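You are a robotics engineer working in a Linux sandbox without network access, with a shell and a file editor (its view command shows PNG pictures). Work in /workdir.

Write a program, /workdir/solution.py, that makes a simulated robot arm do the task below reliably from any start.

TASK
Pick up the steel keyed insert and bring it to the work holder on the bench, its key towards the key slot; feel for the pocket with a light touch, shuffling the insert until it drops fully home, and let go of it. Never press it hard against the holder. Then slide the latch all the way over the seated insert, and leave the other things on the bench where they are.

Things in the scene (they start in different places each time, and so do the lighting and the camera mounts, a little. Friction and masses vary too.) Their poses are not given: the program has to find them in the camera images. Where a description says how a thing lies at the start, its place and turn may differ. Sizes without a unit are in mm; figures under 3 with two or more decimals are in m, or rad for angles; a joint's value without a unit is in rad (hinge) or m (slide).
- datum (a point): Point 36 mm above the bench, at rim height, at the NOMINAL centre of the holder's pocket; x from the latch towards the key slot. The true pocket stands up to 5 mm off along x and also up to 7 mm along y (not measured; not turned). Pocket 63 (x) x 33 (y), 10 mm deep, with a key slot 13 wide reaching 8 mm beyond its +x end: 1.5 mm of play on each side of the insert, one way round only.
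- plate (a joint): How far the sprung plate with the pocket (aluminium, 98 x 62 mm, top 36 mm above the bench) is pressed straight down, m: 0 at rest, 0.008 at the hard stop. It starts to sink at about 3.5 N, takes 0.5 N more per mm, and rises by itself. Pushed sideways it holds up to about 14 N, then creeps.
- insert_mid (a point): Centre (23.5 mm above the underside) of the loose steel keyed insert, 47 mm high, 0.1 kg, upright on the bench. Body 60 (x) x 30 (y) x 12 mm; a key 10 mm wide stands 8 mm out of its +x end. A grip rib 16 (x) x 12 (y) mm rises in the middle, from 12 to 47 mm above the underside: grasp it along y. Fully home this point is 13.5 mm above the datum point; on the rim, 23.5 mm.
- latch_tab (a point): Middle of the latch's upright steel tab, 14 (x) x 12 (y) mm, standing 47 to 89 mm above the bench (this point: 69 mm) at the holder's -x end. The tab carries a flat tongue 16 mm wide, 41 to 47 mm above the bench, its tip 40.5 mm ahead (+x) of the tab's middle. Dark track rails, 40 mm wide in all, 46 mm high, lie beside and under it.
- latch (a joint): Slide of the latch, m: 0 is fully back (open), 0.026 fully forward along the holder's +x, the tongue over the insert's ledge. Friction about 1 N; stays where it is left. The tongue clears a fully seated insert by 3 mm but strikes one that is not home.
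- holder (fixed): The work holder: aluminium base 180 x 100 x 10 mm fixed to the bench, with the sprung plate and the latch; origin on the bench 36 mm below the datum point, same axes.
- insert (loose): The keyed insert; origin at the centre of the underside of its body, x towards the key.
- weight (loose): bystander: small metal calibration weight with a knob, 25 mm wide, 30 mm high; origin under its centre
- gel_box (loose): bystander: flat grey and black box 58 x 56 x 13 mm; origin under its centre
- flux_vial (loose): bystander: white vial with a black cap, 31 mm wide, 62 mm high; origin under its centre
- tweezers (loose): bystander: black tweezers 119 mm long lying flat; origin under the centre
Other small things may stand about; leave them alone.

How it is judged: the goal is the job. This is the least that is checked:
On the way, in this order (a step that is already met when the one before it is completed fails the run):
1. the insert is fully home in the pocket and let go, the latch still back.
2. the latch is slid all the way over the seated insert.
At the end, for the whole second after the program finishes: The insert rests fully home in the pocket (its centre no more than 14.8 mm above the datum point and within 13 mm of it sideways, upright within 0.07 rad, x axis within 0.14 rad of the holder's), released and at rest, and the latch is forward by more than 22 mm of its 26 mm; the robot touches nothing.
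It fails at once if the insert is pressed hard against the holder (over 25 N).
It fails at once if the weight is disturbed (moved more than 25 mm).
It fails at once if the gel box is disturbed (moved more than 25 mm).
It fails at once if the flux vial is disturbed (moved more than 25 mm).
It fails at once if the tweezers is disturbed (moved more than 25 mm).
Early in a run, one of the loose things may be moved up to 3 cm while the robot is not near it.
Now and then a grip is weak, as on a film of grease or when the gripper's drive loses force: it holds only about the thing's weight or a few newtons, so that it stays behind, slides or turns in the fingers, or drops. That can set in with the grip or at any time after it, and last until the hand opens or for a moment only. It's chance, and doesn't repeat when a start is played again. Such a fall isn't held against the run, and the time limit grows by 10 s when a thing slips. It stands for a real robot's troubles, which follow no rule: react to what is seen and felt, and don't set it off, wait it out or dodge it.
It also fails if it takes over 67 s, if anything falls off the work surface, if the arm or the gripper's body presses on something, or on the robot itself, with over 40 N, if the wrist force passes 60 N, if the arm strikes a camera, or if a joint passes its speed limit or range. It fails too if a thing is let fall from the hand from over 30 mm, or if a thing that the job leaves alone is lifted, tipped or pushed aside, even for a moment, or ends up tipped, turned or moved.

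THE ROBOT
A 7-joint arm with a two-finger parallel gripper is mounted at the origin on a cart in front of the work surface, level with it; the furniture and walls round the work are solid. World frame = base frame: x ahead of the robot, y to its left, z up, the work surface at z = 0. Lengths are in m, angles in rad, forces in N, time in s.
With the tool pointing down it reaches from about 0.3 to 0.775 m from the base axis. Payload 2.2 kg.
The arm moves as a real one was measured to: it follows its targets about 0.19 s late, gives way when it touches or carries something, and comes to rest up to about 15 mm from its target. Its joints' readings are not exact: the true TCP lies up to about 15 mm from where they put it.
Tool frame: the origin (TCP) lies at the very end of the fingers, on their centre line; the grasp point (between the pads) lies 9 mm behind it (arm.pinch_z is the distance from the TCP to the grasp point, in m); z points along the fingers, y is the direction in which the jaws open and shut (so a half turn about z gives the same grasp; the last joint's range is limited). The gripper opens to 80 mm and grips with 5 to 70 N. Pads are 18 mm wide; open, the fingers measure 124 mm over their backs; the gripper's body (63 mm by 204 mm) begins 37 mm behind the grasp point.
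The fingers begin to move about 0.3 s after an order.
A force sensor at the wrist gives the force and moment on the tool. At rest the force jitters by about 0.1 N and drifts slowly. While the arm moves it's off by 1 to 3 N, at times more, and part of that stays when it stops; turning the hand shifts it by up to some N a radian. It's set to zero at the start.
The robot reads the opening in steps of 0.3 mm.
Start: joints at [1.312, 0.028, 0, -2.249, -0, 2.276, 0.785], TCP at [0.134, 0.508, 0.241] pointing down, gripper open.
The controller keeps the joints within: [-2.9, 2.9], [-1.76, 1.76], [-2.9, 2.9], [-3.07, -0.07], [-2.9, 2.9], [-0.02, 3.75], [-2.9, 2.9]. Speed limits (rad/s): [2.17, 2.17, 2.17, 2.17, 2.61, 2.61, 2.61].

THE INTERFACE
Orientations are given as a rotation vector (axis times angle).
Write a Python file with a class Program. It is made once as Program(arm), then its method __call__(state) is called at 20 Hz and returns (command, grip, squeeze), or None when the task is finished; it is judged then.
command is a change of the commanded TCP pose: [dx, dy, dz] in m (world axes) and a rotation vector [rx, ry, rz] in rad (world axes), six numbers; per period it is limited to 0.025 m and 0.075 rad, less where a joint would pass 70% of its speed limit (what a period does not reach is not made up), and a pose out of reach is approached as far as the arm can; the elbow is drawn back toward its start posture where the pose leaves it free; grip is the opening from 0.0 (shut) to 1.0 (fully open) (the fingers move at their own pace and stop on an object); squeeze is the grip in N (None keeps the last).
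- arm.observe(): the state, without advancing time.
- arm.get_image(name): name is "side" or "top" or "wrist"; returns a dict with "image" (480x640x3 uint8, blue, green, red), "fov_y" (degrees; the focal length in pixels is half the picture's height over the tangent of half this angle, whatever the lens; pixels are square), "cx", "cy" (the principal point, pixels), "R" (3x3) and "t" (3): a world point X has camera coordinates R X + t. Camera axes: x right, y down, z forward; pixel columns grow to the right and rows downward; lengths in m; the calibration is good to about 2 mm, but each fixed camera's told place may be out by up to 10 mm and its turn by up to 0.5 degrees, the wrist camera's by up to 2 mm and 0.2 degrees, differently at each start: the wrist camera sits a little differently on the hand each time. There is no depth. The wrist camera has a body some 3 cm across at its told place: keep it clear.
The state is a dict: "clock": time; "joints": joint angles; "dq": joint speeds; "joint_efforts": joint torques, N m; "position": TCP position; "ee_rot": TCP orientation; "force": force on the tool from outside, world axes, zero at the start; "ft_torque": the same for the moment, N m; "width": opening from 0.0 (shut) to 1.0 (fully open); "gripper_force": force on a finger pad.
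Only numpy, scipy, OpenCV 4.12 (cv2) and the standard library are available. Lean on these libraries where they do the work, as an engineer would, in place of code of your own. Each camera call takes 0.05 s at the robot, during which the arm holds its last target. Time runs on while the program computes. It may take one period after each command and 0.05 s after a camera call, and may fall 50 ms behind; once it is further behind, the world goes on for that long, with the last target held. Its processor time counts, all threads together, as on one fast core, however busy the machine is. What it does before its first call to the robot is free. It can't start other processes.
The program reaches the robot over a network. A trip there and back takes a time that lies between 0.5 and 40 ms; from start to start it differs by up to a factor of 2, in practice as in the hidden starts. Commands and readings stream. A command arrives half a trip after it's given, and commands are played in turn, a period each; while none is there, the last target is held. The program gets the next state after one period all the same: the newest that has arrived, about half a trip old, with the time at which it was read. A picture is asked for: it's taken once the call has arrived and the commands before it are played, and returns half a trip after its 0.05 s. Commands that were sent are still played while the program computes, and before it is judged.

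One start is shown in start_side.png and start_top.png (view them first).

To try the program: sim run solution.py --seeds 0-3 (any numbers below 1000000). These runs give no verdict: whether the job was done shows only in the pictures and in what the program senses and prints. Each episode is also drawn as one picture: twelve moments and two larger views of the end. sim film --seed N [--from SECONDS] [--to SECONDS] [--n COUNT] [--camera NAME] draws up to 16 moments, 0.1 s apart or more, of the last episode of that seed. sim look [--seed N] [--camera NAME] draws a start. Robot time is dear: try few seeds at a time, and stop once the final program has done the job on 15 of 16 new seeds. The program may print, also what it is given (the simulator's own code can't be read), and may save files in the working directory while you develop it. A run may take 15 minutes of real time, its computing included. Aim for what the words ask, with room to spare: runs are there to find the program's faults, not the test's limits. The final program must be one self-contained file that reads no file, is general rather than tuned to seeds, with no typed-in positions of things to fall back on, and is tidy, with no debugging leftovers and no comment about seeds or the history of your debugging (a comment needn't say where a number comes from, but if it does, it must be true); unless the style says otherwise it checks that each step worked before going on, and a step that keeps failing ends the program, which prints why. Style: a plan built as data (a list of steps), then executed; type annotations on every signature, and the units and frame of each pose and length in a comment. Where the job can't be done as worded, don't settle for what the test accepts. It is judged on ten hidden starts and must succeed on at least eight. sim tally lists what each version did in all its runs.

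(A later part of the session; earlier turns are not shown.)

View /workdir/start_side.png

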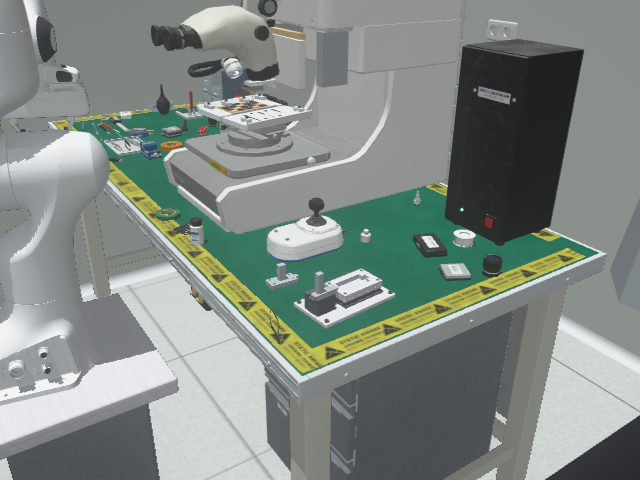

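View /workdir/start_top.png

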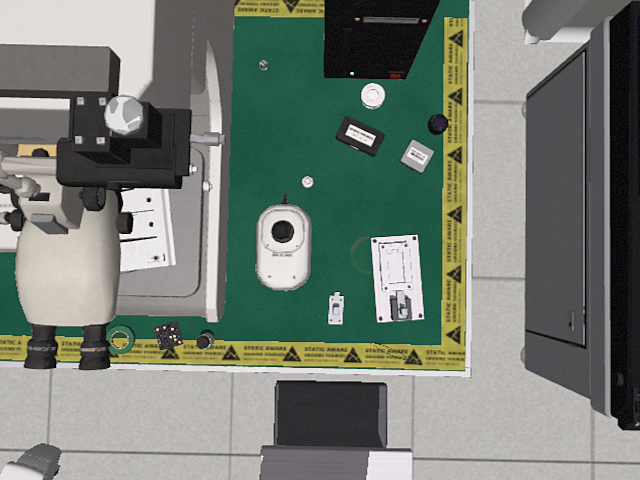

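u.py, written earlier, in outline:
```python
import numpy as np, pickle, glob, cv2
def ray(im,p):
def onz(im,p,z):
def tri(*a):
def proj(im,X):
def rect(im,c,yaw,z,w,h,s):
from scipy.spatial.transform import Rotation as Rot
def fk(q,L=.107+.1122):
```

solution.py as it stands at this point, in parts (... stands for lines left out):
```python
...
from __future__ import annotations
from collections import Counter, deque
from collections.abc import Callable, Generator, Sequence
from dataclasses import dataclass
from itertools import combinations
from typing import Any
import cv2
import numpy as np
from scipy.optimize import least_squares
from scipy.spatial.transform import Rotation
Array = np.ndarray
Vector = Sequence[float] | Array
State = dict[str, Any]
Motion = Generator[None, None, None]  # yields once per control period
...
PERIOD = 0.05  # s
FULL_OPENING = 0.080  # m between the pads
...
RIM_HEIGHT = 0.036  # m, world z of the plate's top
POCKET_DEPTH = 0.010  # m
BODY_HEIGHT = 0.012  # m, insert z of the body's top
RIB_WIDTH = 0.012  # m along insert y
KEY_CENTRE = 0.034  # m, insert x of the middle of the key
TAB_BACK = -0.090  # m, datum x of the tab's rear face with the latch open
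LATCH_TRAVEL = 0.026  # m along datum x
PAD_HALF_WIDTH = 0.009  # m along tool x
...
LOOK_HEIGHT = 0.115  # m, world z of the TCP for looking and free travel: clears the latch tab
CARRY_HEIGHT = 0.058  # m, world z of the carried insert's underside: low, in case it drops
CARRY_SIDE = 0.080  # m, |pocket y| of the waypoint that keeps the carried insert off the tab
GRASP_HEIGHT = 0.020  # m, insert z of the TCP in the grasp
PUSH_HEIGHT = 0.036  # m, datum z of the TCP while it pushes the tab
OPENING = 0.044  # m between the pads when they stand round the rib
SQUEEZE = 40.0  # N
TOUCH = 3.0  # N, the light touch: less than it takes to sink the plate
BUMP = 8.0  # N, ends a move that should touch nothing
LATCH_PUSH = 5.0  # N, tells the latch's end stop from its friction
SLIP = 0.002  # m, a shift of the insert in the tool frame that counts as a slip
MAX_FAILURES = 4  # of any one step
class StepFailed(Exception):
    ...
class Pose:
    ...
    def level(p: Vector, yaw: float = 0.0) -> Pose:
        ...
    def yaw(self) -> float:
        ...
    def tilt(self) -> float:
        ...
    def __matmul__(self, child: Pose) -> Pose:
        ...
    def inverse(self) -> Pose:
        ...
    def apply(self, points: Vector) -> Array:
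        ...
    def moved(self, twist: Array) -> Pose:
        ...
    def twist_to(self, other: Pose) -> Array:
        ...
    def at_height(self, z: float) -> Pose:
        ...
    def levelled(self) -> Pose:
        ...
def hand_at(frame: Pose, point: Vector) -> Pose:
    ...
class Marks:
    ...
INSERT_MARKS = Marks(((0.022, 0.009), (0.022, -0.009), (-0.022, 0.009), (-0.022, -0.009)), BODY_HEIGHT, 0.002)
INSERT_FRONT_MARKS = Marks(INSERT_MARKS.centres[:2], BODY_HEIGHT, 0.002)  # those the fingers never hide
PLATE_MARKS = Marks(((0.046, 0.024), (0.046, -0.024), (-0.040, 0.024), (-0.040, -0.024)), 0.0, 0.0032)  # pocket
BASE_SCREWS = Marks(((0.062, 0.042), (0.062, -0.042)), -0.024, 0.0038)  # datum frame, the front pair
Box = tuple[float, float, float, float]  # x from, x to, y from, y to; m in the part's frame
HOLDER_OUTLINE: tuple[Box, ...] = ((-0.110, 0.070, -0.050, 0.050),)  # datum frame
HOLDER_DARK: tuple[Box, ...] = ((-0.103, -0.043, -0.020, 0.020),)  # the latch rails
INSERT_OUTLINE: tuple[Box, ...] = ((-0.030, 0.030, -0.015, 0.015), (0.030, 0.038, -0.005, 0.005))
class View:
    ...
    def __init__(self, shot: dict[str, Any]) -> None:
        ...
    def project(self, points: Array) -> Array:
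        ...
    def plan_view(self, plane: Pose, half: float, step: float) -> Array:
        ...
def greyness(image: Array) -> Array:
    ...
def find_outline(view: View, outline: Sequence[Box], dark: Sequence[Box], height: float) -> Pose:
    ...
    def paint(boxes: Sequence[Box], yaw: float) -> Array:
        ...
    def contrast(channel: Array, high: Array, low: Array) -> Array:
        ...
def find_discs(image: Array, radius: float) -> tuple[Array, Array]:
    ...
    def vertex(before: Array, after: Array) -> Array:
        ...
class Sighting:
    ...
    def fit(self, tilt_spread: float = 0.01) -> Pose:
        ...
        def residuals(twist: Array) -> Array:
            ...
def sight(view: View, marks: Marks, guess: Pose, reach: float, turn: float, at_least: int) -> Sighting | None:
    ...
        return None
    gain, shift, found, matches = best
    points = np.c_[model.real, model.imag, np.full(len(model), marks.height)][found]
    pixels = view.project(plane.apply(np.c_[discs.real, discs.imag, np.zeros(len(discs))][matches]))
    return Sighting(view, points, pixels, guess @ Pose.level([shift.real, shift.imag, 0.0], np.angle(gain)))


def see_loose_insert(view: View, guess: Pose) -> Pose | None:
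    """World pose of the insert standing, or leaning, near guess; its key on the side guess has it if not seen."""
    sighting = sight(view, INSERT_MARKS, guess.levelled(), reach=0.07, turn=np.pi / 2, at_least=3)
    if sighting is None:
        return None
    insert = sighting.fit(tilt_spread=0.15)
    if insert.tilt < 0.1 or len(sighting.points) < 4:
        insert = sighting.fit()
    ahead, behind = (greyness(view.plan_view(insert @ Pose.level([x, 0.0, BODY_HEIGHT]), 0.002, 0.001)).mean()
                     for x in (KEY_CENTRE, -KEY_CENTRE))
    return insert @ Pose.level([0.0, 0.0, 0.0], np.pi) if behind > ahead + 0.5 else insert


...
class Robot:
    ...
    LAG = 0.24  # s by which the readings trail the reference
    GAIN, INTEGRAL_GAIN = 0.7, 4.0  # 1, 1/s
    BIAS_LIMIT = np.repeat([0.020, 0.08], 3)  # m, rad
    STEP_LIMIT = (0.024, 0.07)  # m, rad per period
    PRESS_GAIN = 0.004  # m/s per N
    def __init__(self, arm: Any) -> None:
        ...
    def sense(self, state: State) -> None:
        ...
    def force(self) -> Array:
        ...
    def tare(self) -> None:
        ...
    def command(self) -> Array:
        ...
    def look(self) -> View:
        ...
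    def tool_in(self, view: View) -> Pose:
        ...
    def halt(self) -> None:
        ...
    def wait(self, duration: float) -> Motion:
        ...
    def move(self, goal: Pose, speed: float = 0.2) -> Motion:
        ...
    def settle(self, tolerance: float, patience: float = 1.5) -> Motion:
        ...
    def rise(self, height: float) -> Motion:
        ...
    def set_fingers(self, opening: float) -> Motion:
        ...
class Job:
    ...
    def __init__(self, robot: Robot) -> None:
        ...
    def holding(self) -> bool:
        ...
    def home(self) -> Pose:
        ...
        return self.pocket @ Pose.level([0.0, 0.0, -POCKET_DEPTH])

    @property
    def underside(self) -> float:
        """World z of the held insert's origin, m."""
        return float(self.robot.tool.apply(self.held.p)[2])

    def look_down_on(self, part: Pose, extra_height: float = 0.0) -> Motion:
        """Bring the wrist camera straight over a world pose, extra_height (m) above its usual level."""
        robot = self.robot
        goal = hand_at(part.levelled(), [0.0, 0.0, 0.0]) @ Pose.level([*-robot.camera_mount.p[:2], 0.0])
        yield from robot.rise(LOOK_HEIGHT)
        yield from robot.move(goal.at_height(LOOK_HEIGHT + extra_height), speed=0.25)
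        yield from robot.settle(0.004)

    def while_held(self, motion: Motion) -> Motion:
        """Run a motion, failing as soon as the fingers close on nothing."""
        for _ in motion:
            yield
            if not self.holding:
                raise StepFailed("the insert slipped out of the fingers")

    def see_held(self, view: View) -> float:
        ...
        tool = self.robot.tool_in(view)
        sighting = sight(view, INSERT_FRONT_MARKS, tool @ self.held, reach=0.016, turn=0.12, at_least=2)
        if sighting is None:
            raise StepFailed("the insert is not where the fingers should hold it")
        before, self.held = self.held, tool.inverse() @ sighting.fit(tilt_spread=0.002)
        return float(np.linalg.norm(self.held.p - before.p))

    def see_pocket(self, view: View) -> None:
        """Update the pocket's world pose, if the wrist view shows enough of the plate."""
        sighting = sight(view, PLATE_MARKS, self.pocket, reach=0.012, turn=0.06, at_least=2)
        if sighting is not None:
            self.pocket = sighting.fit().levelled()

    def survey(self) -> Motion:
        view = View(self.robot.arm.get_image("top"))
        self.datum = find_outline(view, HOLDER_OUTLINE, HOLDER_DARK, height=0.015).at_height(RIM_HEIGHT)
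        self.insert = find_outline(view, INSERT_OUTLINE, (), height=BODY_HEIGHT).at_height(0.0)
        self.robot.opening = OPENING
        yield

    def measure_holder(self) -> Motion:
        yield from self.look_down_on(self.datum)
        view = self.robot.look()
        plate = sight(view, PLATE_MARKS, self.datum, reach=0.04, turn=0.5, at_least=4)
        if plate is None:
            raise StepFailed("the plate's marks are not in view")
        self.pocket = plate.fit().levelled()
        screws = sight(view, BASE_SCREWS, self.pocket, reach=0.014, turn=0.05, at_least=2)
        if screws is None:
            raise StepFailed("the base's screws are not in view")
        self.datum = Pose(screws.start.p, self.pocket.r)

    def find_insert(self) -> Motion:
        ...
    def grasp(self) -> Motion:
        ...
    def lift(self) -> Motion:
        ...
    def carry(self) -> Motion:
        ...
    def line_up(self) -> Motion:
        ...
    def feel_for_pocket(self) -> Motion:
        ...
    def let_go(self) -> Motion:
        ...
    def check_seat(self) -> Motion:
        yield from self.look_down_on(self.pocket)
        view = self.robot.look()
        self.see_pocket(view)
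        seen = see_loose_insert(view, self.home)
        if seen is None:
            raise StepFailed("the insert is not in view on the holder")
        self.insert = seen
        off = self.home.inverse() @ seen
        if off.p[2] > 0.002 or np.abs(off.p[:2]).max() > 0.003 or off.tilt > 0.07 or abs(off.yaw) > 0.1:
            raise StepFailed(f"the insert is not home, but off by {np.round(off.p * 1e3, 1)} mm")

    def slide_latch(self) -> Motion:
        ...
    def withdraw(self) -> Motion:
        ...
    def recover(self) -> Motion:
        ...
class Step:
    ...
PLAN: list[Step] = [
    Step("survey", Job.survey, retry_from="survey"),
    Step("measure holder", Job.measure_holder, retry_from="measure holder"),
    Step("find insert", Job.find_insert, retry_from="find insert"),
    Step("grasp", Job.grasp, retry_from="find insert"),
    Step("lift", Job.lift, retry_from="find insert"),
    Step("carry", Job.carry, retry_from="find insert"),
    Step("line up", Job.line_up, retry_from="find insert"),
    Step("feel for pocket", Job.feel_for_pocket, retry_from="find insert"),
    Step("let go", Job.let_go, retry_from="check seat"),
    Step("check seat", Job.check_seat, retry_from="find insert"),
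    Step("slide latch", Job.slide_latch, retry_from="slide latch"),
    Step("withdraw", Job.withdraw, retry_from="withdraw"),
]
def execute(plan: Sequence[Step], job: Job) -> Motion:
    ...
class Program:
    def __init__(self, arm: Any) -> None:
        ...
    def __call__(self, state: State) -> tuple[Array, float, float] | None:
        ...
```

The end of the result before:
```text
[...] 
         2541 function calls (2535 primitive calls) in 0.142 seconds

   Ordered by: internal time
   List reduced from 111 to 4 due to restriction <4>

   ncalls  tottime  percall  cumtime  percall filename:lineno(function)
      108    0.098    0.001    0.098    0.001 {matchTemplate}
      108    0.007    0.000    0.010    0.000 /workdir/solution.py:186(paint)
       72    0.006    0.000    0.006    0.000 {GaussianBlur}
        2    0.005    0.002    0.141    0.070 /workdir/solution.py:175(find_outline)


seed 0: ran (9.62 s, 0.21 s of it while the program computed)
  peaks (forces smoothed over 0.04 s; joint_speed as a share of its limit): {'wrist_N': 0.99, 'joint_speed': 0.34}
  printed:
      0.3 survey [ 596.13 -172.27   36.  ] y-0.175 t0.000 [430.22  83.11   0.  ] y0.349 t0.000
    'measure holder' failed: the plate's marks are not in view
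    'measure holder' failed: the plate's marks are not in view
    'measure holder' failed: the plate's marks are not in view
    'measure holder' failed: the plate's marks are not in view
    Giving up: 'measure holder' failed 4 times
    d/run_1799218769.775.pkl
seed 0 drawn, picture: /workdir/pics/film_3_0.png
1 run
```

```bash
cd /workdir; cat > show.py <<'E'
from u import *
import sys
fn=sys.argv[1] if len(sys.argv)>1 and sys.argv[1]!='-' else sorted(glob.glob('d/run*'))[-1]
L=pickle.load(open(fn,'rb'));T=L['t']
ims=[]
for k,n,im in L['ims']:
    if n=='wrist' and k>0:
        i=im['image'].copy();cv2.putText(i,f"{T[k-1][0]['clock']:.1f} {[e for j,e in L['ev'] if j<=k][-1]}",(5,20),0,.7,(0,0,255),2);ims.append(i)
while len(ims)%3: ims.append(ims[0]*0)
cv2.imwrite('m.png',np.vstack([np.hstack(ims[i:i+3]) for i in range(0,len(ims),3)]))
if len(sys.argv)>2: T=[x for x in T if float(sys.argv[2])<x[0]['clock']<float(sys.argv[3])]
t=np.array([x[0]['clock'] for x in T]);P=np.array([x[0]['position'] for x in T]);ref=np.array([x[1] for x in T]);cmd=np.array([x[3] for x in T])
er=(Rot.from_rotvec([x[0]['ee_rot'] for x in T])*Rot.from_rotvec([x[2] for x in T]).inv()).as_rotvec()
plot([('pos-ref',t,np.clip((P-ref).T*1e3,-5,5)),('cmd-pos',t,np.clip((cmd-P).T*1e3,-20,20)),('rot',t,np.clip(er.T,-.04,.04)),('z',t,np.clip(P[:,2]*1e3,0,130)),('F',t,np.array([x[0]['force']-x[4] for x in T]).T),('w,gf',t,[[x[0]['width']*80 for x in T],[x[0]['gripper_force'] for x in T]])],'m2.png',H=170)
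E
python3 show.py
```

View /workdir/m.png

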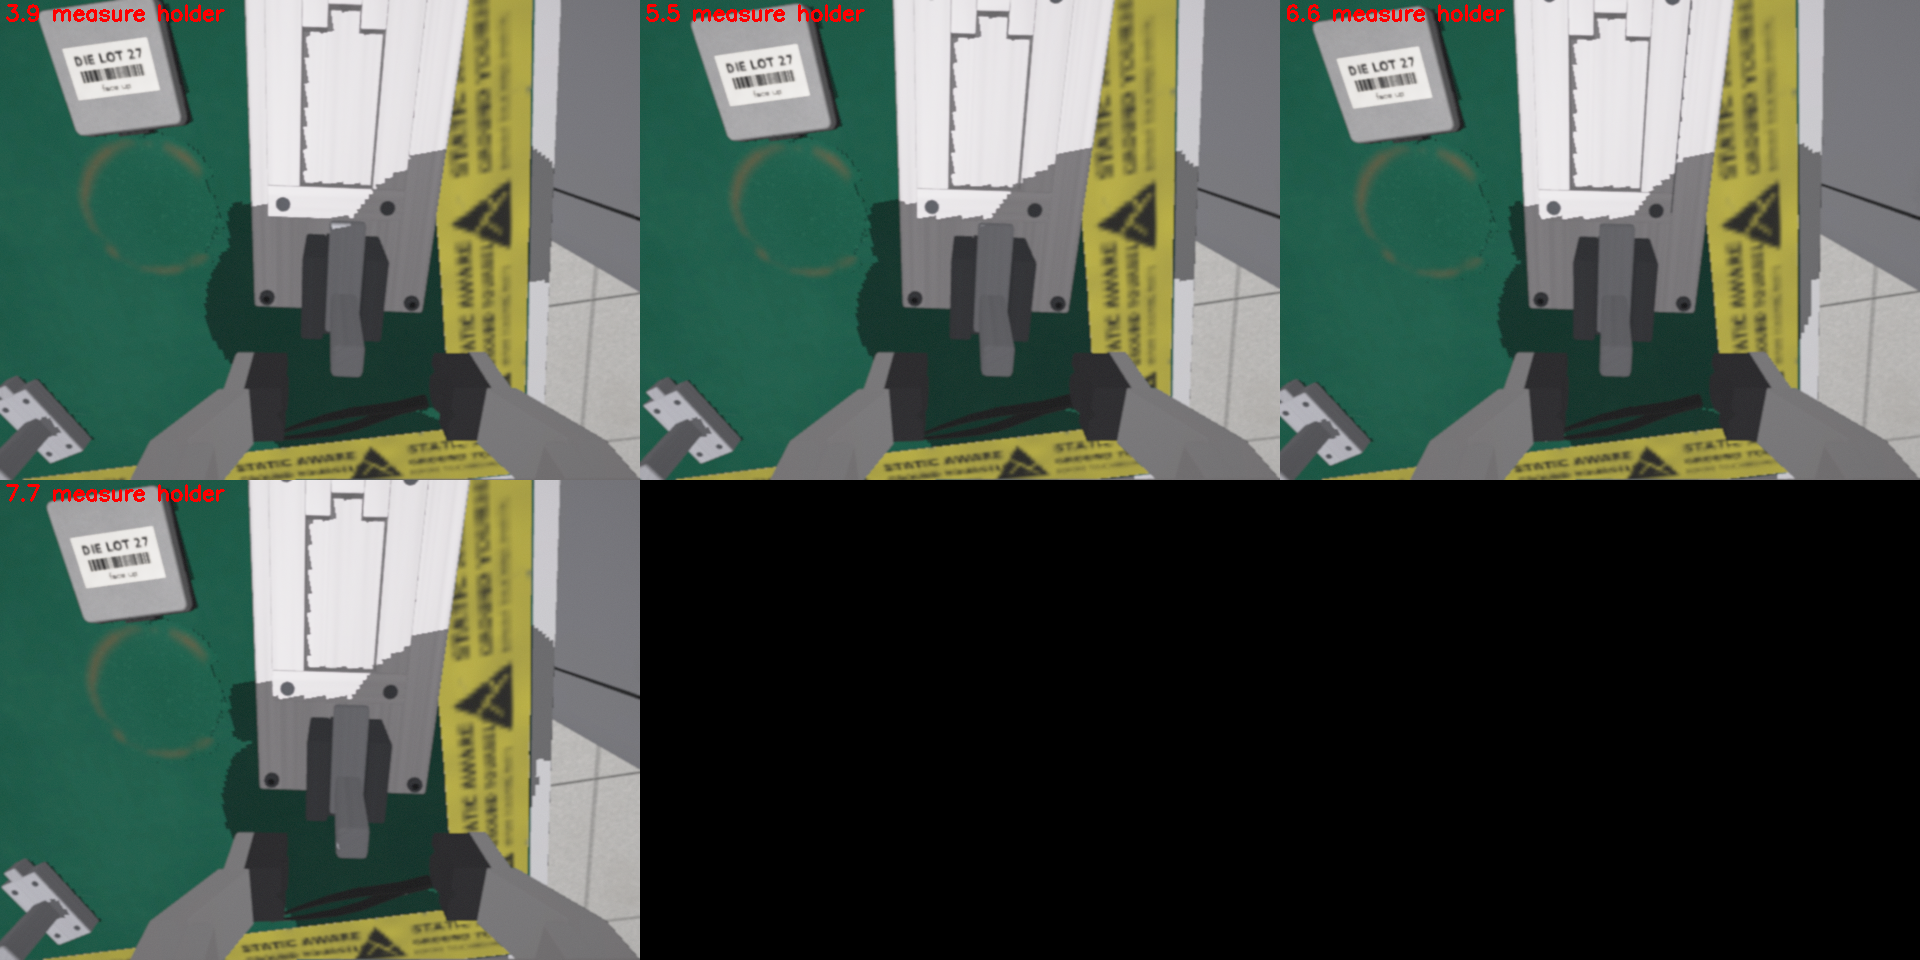

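```bash
cd /workdir; python3 - <<'E'
s=open('solution.py').read()
a=s.index('    def look_down_on');b=s.index('    def while_held')
s=s[:a]+'''    def look_down_on(self, part: Pose, ahead: float, recognise: Callable[[View], bool], complaint: str) -> Motion:
        """Put the wrist camera over part's x = ahead (m), higher each time, until recognise accepts a view."""
        robot = self.robot
        goal = hand_at(part.levelled(), [ahead, 0.0, 0.0]) @ Pose.level([*-robot.camera_mount.p[:2], 0.0])
        yield from robot.rise(LOOK_HEIGHT)
        for extra_height in (0.0, 0.035, 0.080):  # m; each widens the view and shifts the hand's shadow
            yield from robot.move(goal.at_height(LOOK_HEIGHT + extra_height), speed=0.25)
            yield from robot.settle(0.004)
            if recognise(robot.look()):
                return
        raise StepFailed(complaint)

'''+s[b:]
a=s.index('    def measure_holder');b=s.index('    def grasp')
s=s[:a]+'''    def measure_holder(self) -> Motion:
        yield from self.look_down_on(self.datum, 0.055, self.see_holder, "the holder's marks are not in view")

    def find_insert(self) -> Motion:
        yield from self.look_down_on(self.insert, 0.015, self.see_insert, "no standing insert is in view")

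'''+s[b:]
a=s.index('    def see_pocket');b=s.index('    def survey')
s=s[:a]+'''    def see_holder(self, view: View) -> bool:
        """Find the world poses of pocket and datum in a wrist view; True if it shows both."""
        plate = sight(view, PLATE_MARKS, self.datum, reach=0.04, turn=0.5, at_least=4)
        if plate is None:
            return False
        self.pocket = plate.fit().levelled()
        screws = sight(view, BASE_SCREWS, self.pocket, reach=0.014, turn=0.05, at_least=2)
        if screws is None:
            return False
        self.datum = Pose(screws.start.p, self.pocket.r)
        return True

    def see_pocket(self, view: View) -> bool:
        """Correct the world poses of pocket and datum from a wrist view; True if it shows the plate."""
        plate = sight(view, PLATE_MARKS, self.pocket, reach=0.012, turn=0.06, at_least=2)
        if plate is None:
            return False
        pocket = plate.fit().levelled()
        self.pocket, self.datum = pocket, pocket @ self.pocket.inverse() @ self.datum
        return True

    def see_insert(self, view: View) -> bool:
        """Update the loose insert's world pose from a wrist view; True if it shows it."""
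        seen = locate_insert(view, self.insert)
        self.insert = seen or self.insert
        return seen is not None

'''+s[b:]
s=s.replace('see_loose_insert(view: View','locate_insert(view: View')
a=s.index('        yield from self.look_down_on(self.pocket)');b=s.index('        if off.p[2] >')
s=s[:a]+'''        yield from self.look_down_on(self.pocket, 0.025, lambda view: self.see_pocket(view) and self.see_insert(view),
                                     "the insert is not in view on the holder")
        off = self.home.inverse() @ self.insert
'''+s[b:]
open('solution.py','w').write(s)
E
cat solution.py hooks.py > dev.py; sim run dev.py --seeds 0; python3 show.py
```

View /workdir/m.png

View /workdir/m2.png

```text
seed 0: ran (50.2 s, 0.53 s of it while the program computed)
  peaks (forces smoothed over 0.04 s; joint_speed as a share of its limit): {'wrist_N': 8.26, 'joint_speed': 0.47}
  printed:
      0.2 survey [ 596.13 -172.27   36.  ] y-0.175 t0.000 [430.22  83.11   0.  ] y0.349 t0.000
      4.8 measure holder [ 593.64 -181.1    41.24] y-0.201 t0.000 off [-0.76  6.55  0.  ]
      6.6 find insert [432.95  60.9    3.61] y0.285 t0.001
     12.2 grasp [ 1.23  0.61 20.15] y0.006 t0.001 w11.6
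     13.5 lift [ 1.27  0.51 20.09] y0.008 t0.001 w11.6
    'line up' failed: the arm stopped 10 mm short of its goal
     23.8 find insert [ 595.1  -180.2    30.63] y-0.181 t0.001
     29.5 grasp [-0.03  0.96 19.37] y-0.001 t0.000 w11.6
     30.4 lift [-0.14  0.96 19.63] y0.001 t0.000 w11.6
     33.5 line up [ 1.58 -0.   16.32] y-0.001 t0.003 F[ 0.07  0.08 -0.15] held [-0.1   0.95 19.57]
     36.7 feel for pocket [ 0.66 -0.18 -0.59] y0.000 t0.001 F[-0.43  0.07  2.67] held [-0.1   0.95 19.57]
     40.3 check seat [ 0.93 -1.2   0.77] y0.005 t0.002
     47.4 slide latch 21.951029126322318
    Done: the insert is home and the latch is over it
    d/run_1799218843.660.pkl
seed 0 drawn, picture: /workdir/pics/film_4_0.png
1 run
```

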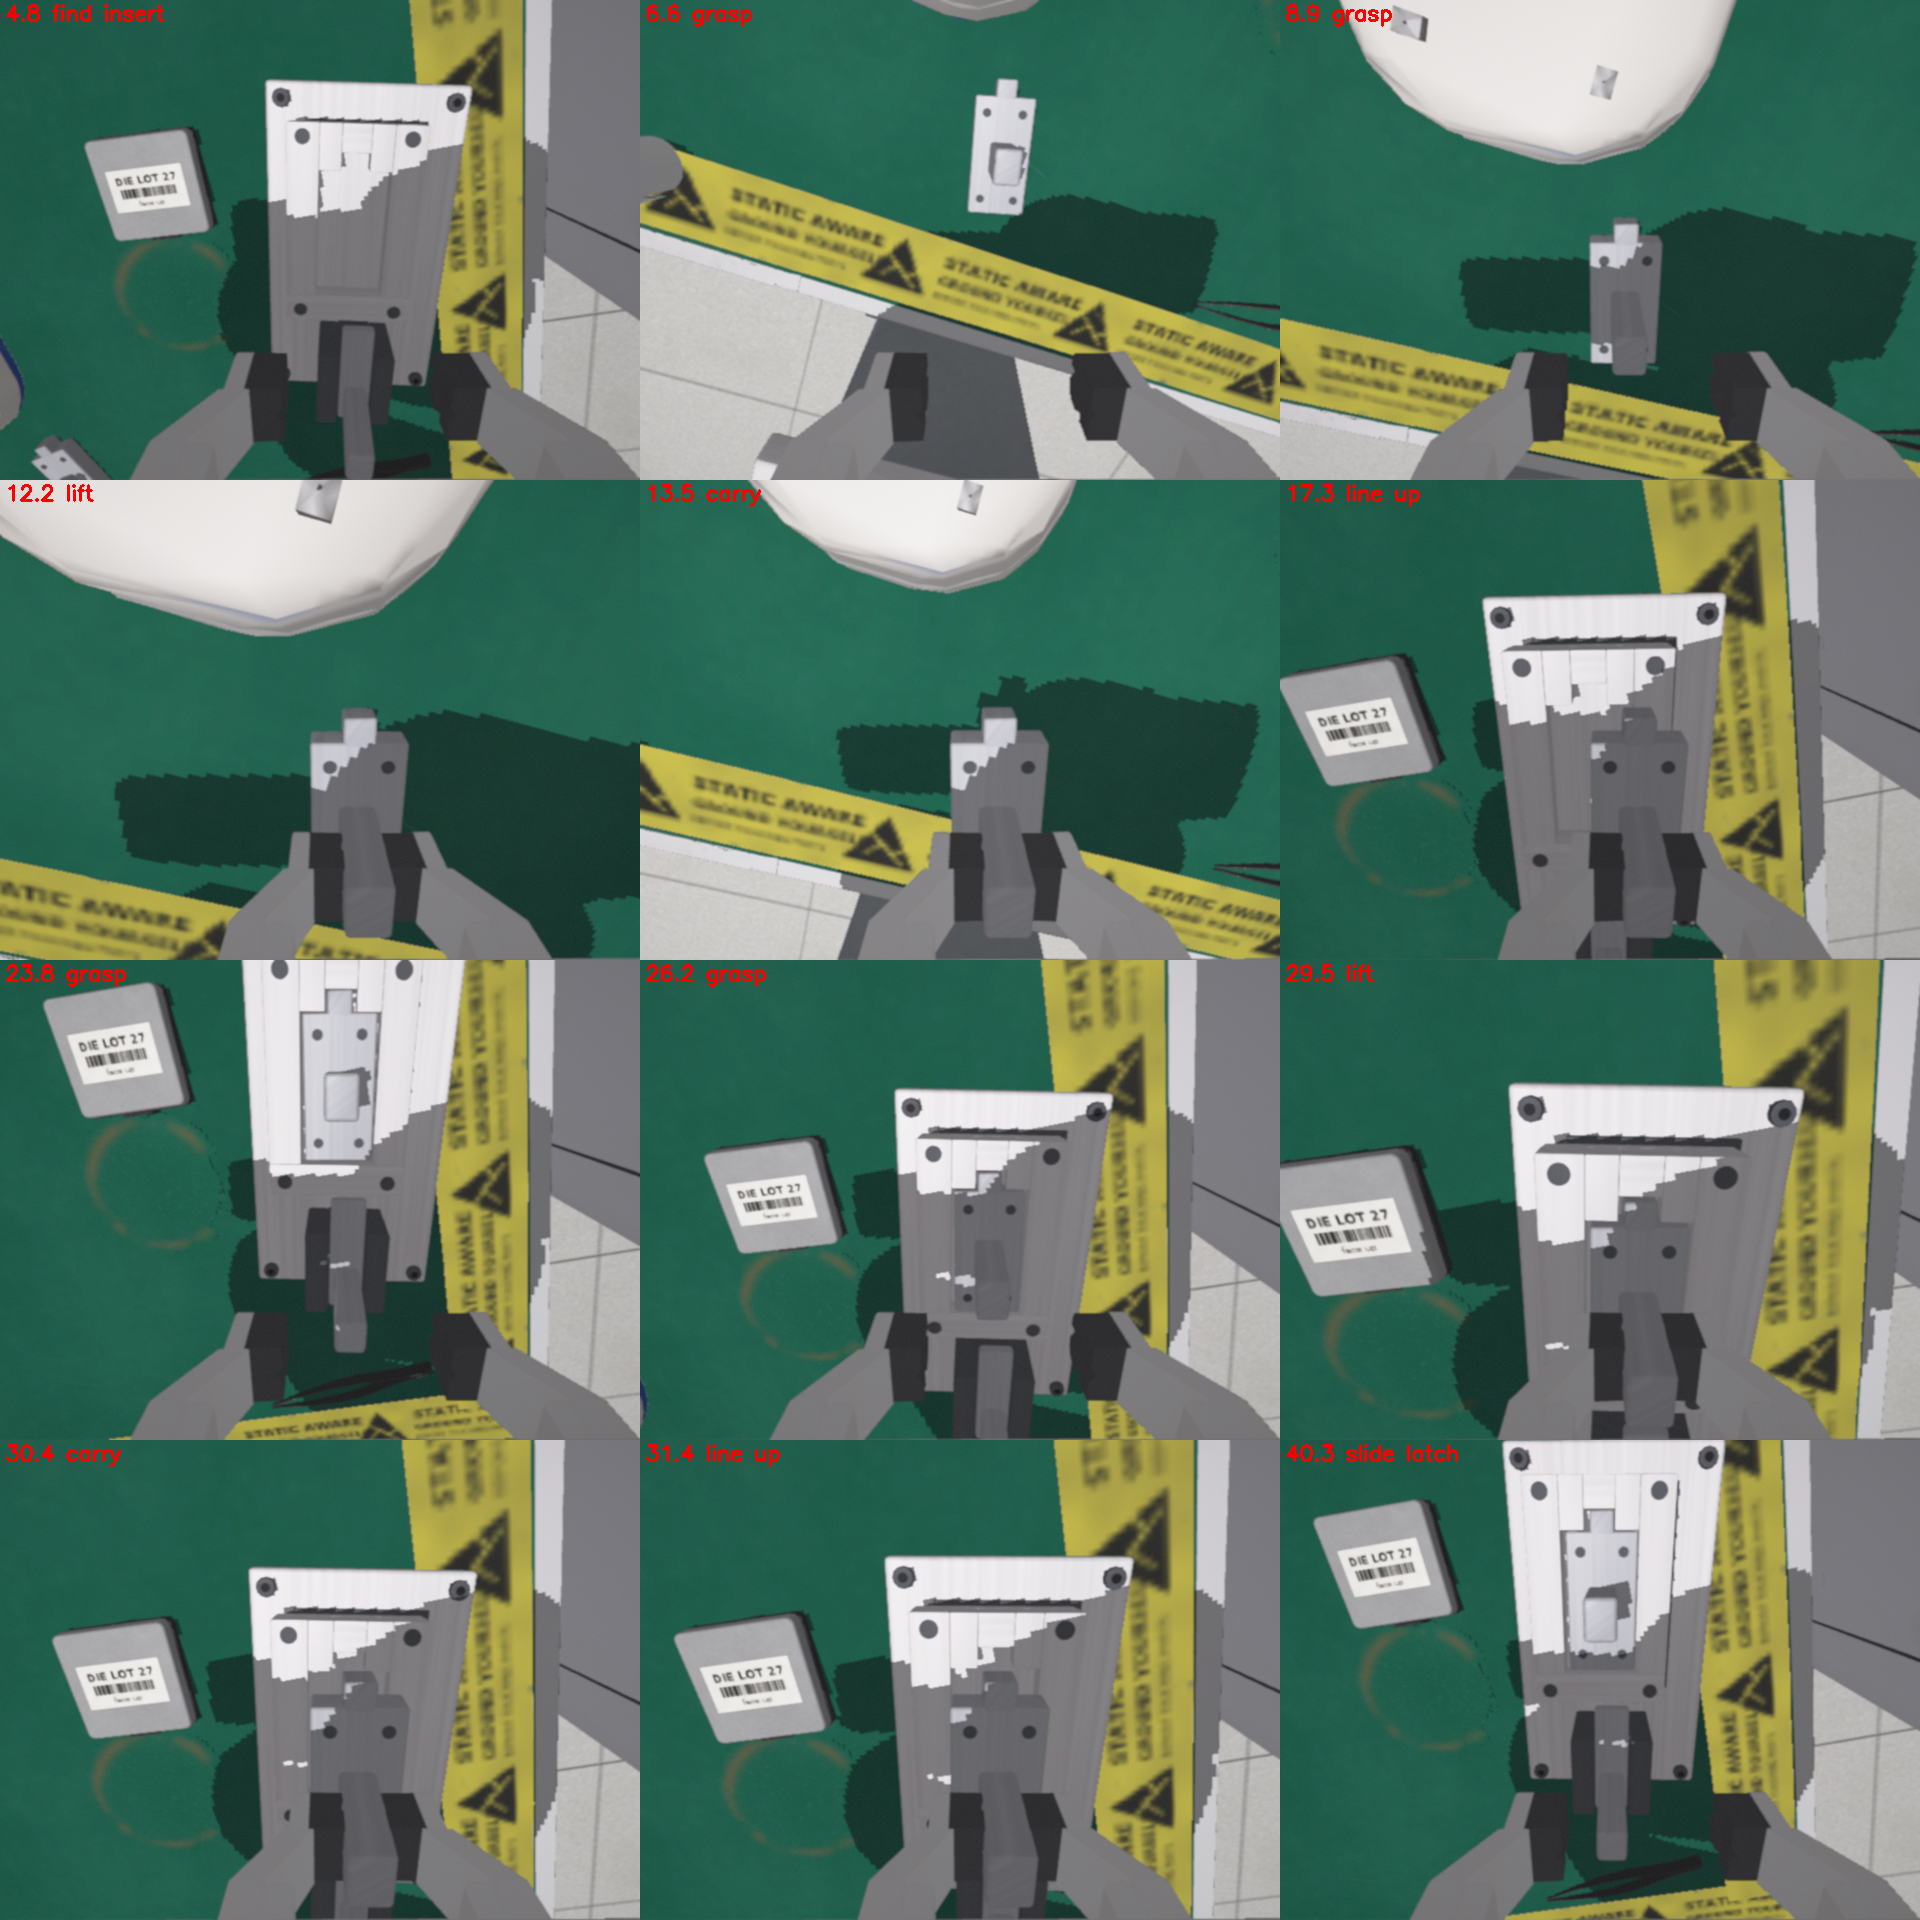

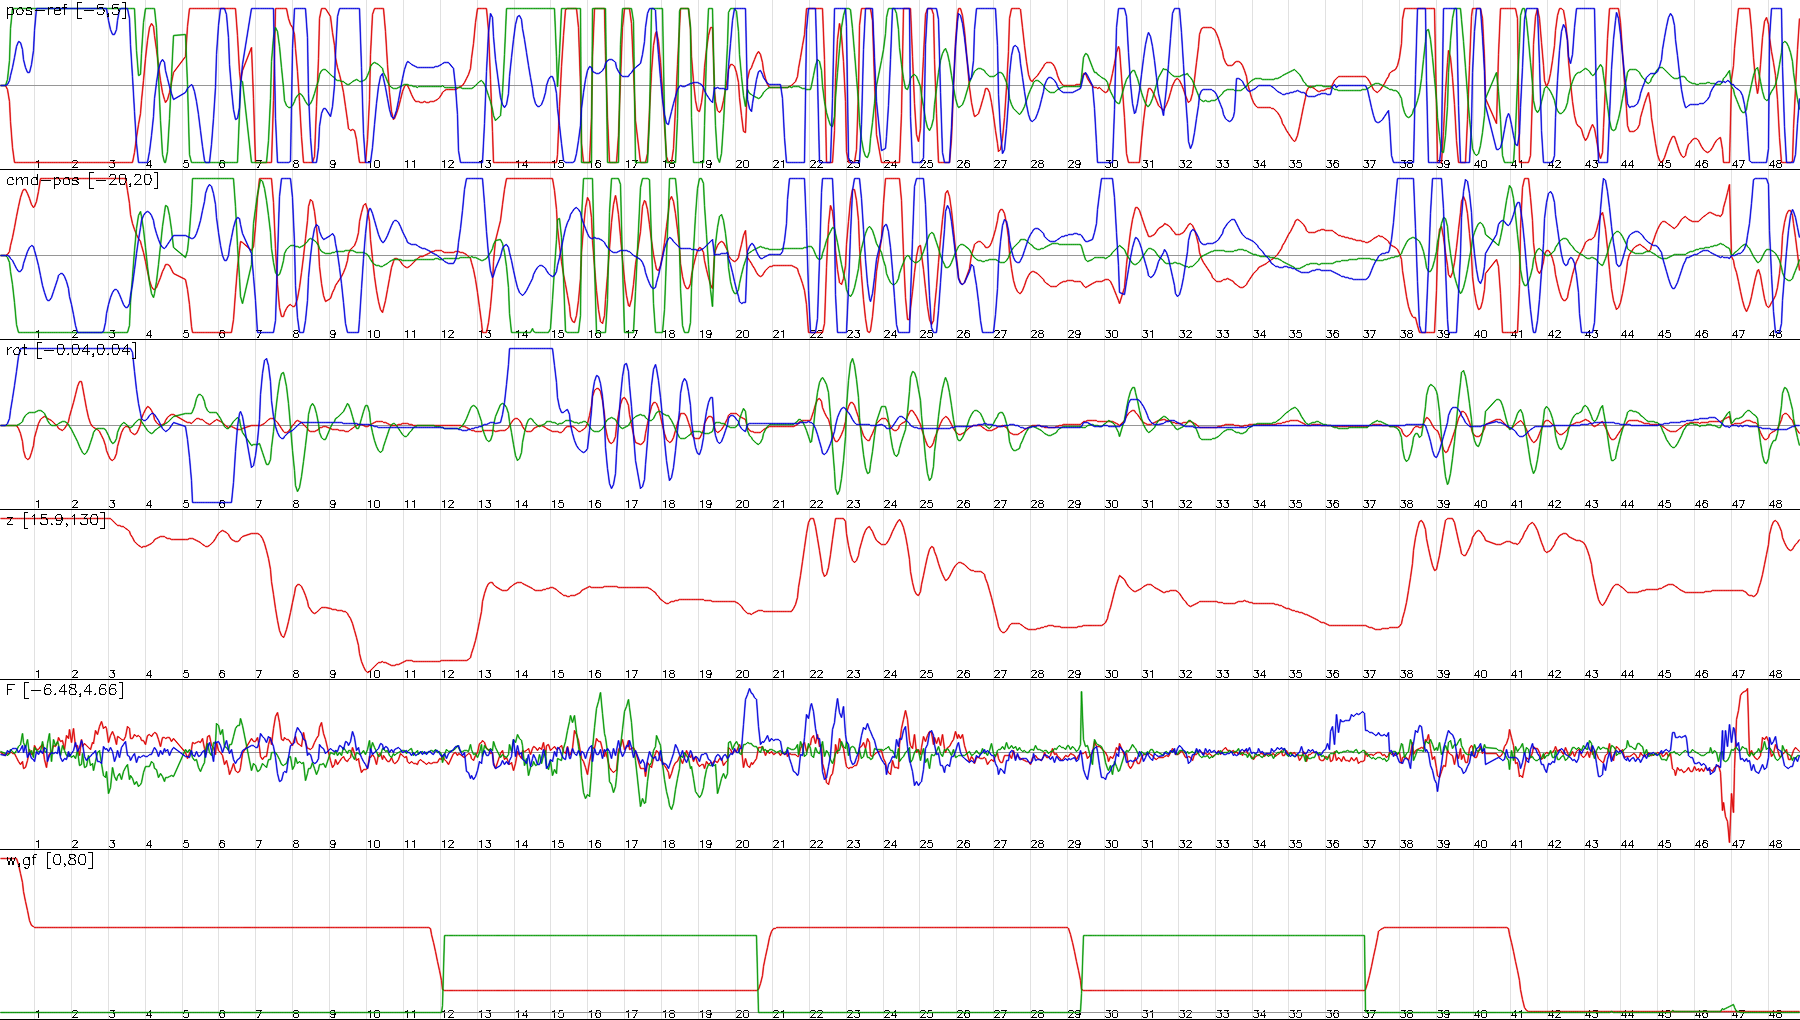

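```bash
cd /workdir; cat > id.py <<'E'
from u import *
from scipy.optimize import least_squares
from scipy import signal
L=pickle.load(open(sorted(glob.glob('d/run*'))[-1],'rb'));T=L['t']
t=np.array([x[0]['clock'] for x in T]);P=np.array([x[0]['position'] for x in T]);C=np.array([x[3] for x in T])
print(np.unique(np.diff(t).round(2),return_counts=True))
# C[k+1] = command issued on tick k
tt=np.arange(0,t[-1],.005);Cu=C[np.minimum(np.searchsorted(t,tt,'right'),len(C)-1)]
def sim(x,u):
    w,z,d,f=x;u=np.interp(tt-d,tt,u);y=u[0];v=0;o=np.empty(len(u))
    for i,ui in enumerate(u):
        v+=.005*(w*w*(ui-y)-2*z*w*v);fr=.005*w*w*f*1e-3;v=0 if abs(v)<fr else v-fr*np.sign(v);y+=.005*v;o[i]=y
    return np.interp(t,tt,o)
for a in range(3):
    r=least_squares(lambda x:np.diff(sim(x,Cu[:,a])-P[:,a])*1e3,[12,.8,.06,3],diff_step=1e-2);print(a,r.x,r.fun.std(),np.diff(P[:,a]).std()*1e3)
E
python3 id.py
```

```text
(array([0.05, 0.13, 0.24, 0.3 , 0.33]), array([931,  10,   1,   1,   1]))
0 [20.2467  1.3311  0.1659  0.8948] 0.8065124018059089 3.3170517555517995
1 [9.6944 0.5275 0.1365 1.2964] 0.3720753555300615 4.199822642757828
2 [15.4375  0.8202  0.1938  0.7435] 0.7502189287381508 2.7708581356030737
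```

```bash
cd /workdir; python3 - <<'E'
from u import *
L=pickle.load(open(sorted(glob.glob('d/run*'))[-1],'rb'));T=L['t']
d=np.array([np.cos(.2),-np.sin(.2),0]);p0=None
for x in T:
    if 44.6<x[0]['clock']<47.4:
        p0=x[0]['position'] if p0 is None else p0
        print(round(x[0]['clock'],2),round((x[0]['position']-p0)@d*1e3,1),(x[0]['force']-x[4]).round(1),x[0]['ft_torque'].round(2))
E
sim film --seed 0 --from 44.5 --to 48 --n 6 --camera wrist
```

View /workdir/pics/film_4_0.png

```text
44.62 0.0 [-0.3 -0.1 -0.1] [-0.04 -0.04 -0.01]
44.67 0.4 [-0.1  0.3 -0.4] [-0.03 -0.03 -0.01]
44.73 0.7 [ 0.1 -0.3 -0.1] [-0.04 -0.05 -0.02]
44.77 0.9 [-0.2 -0.2 -0. ] [-0.04 -0.05 -0.02]
44.83 0.9 [-0.2 -0.1 -0.1] [-0.03 -0.03 -0.02]
44.88 0.9 [-0.1 -0.2  0. ] [-0.04 -0.03 -0.01]
44.92 0.9 [-0.1 -0.  -0.1] [-0.03 -0.02 -0.01]
44.98 1.1 [ 0.  -0.1 -0.2] [-0.03 -0.02 -0.02]
45.02 1.6 [-0.  -0.1 -0.1] [-0.03 -0.01 -0.02]
45.08 2.4 [-0.1 -0.5  0.1] [-0.04 -0.02 -0.02]
45.12 3.4 [-0.3 -0.4 -0.1] [-0.04 -0.01 -0.01]
45.17 4.6 [-0.2 -0.5  0.2] [-0.04 -0.01 -0.01]
45.23 5.8 [ 0.1 -0.6  0.3] [-0.03 -0.02 -0.02]
45.27 7.1 [-0.3 -0.2  0.1] [-0.04 -0.01 -0.01]
45.33 8.4 [-0.1  0.   0.2] [-0.03 -0.02 -0.01]
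45.38 9.6 [-1.1  0.   1.4] [0.05 0.19 0.02]
45.42 10.5 [-1.2  0.1  1.4] [ 0.03  0.2  -0.  ]
45.48 11.2 [-1.6 -0.   1.1] [0.04 0.19 0.  ]
45.52 11.7 [-1.1 -0.   1.1] [ 0.03  0.18 -0.  ]
45.58 12.2 [-1.3 -0.2  1.2] [0.04 0.2  0.01]
45.62 12.8 [-1.2 -0.   1.1] [ 0.04  0.2  -0.  ]
45.67 13.6 [-1.4  0.1  1.2] [0.04 0.21 0.  ]
45.73 14.7 [-1.4  0.2  1.2] [0.05 0.21 0.01]
45.77 15.9 [-1.3  0.1  1.1] [0.03 0.21 0.01]
45.83 17.2 [-1.1  0.  -0.2] [0.  0.2 0. ]
45.88 18.3 [-1.3  0.1 -0.3] [0.   0.21 0.  ]
45.92 19.3 [-1.3  0.3 -0.4] [0.   0.21 0.  ]
45.98 20.3 [-1.   0.1 -0.8] [-0.01  0.21 -0.  ]
46.02 21.2 [-1.2  0.1 -0.8] [-0.01  0.21  0.01]
46.08 22.0 [-1.1 -0.  -0.7] [-0.02  0.2   0.  ]
46.12 22.8 [-1.4 -0.1 -0.7] [-0.03  0.21  0.01]
46.17 23.4 [-1.1 -0.2 -0.9] [-0.03  0.21  0.  ]
46.23 24.1 [-1.3 -0.2 -0.8] [-0.03  0.22 -0.  ]
46.27 24.9 [-1.  -0.1 -0.9] [-0.03  0.22  0.  ]
46.33 25.7 [-1.2  0.  -1.3] [-0.03  0.22  0.  ]
46.38 26.7 [-1.3  0.  -1. ] [-0.03  0.23 -0.  ]
46.42 27.7 [-1.2  0.4 -1.5] [-0.04  0.22  0.01]
46.48 28.8 [-1.3 -0.  -1.4] [-0.04  0.23  0.  ]
46.52 29.9 [-1.1  0.1 -1.4] [-0.04  0.23  0.01]
46.58 31.0 [-1.   0.1 -0.8] [-0.05  0.21 -0.  ]
46.62 32.0 [-0.9 -0.6 -1. ] [-0.06  0.21  0.  ]
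46.67 33.0 [-1.4  0.1 -1. ] [-0.08  0.23 -0.  ]
46.73 33.1 [-4.1  0.1  1.6] [-0.01  0.78  0.04]
46.77 33.1 [-3.6 -0.5 -0.5] [-0.14  0.68  0.03]
46.83 33.1 [-4.6 -0.6  1.6] [-0.09  0.92  0.04]
46.88 33.1 [-5.  -0.6  0.5] [-0.14  0.97  0.05]
46.92 33.1 [-6.5 -0.2  2.1] [-0.06  1.27  0.07]
46.98 33.1 [-2.9  0.3  0.8] [-0.07  1.4   0.08]
47.02 33.2 [-4.3  0.2  1.8] [0.01 1.69 0.1 ]
47.08 33.0 [-1.1  0.3  1.7] [0.03 1.03 0.06]
47.12 32.7 [2.4 0.4 0.5] [-0.02  0.24  0.  ]
47.17 32.7 [3.  0.2 0.8] [-0.03  0.19  0.01]
47.23 32.6 [ 4.2  0.1 -0.5] [-0.04 -0.02 -0.01]
47.27 32.2 [ 4.4  0.5 -0.4] [-0.05 -0.08 -0.02]
47.33 31.3 [ 4.5  0.4 -0.6] [-0.06 -0.06 -0.01]
47.38 30.1 [ 4.5  0.3 -0.4] [-0.06 -0.07 -0.02]
picture: /workdir/pics/part_0_0.png
```

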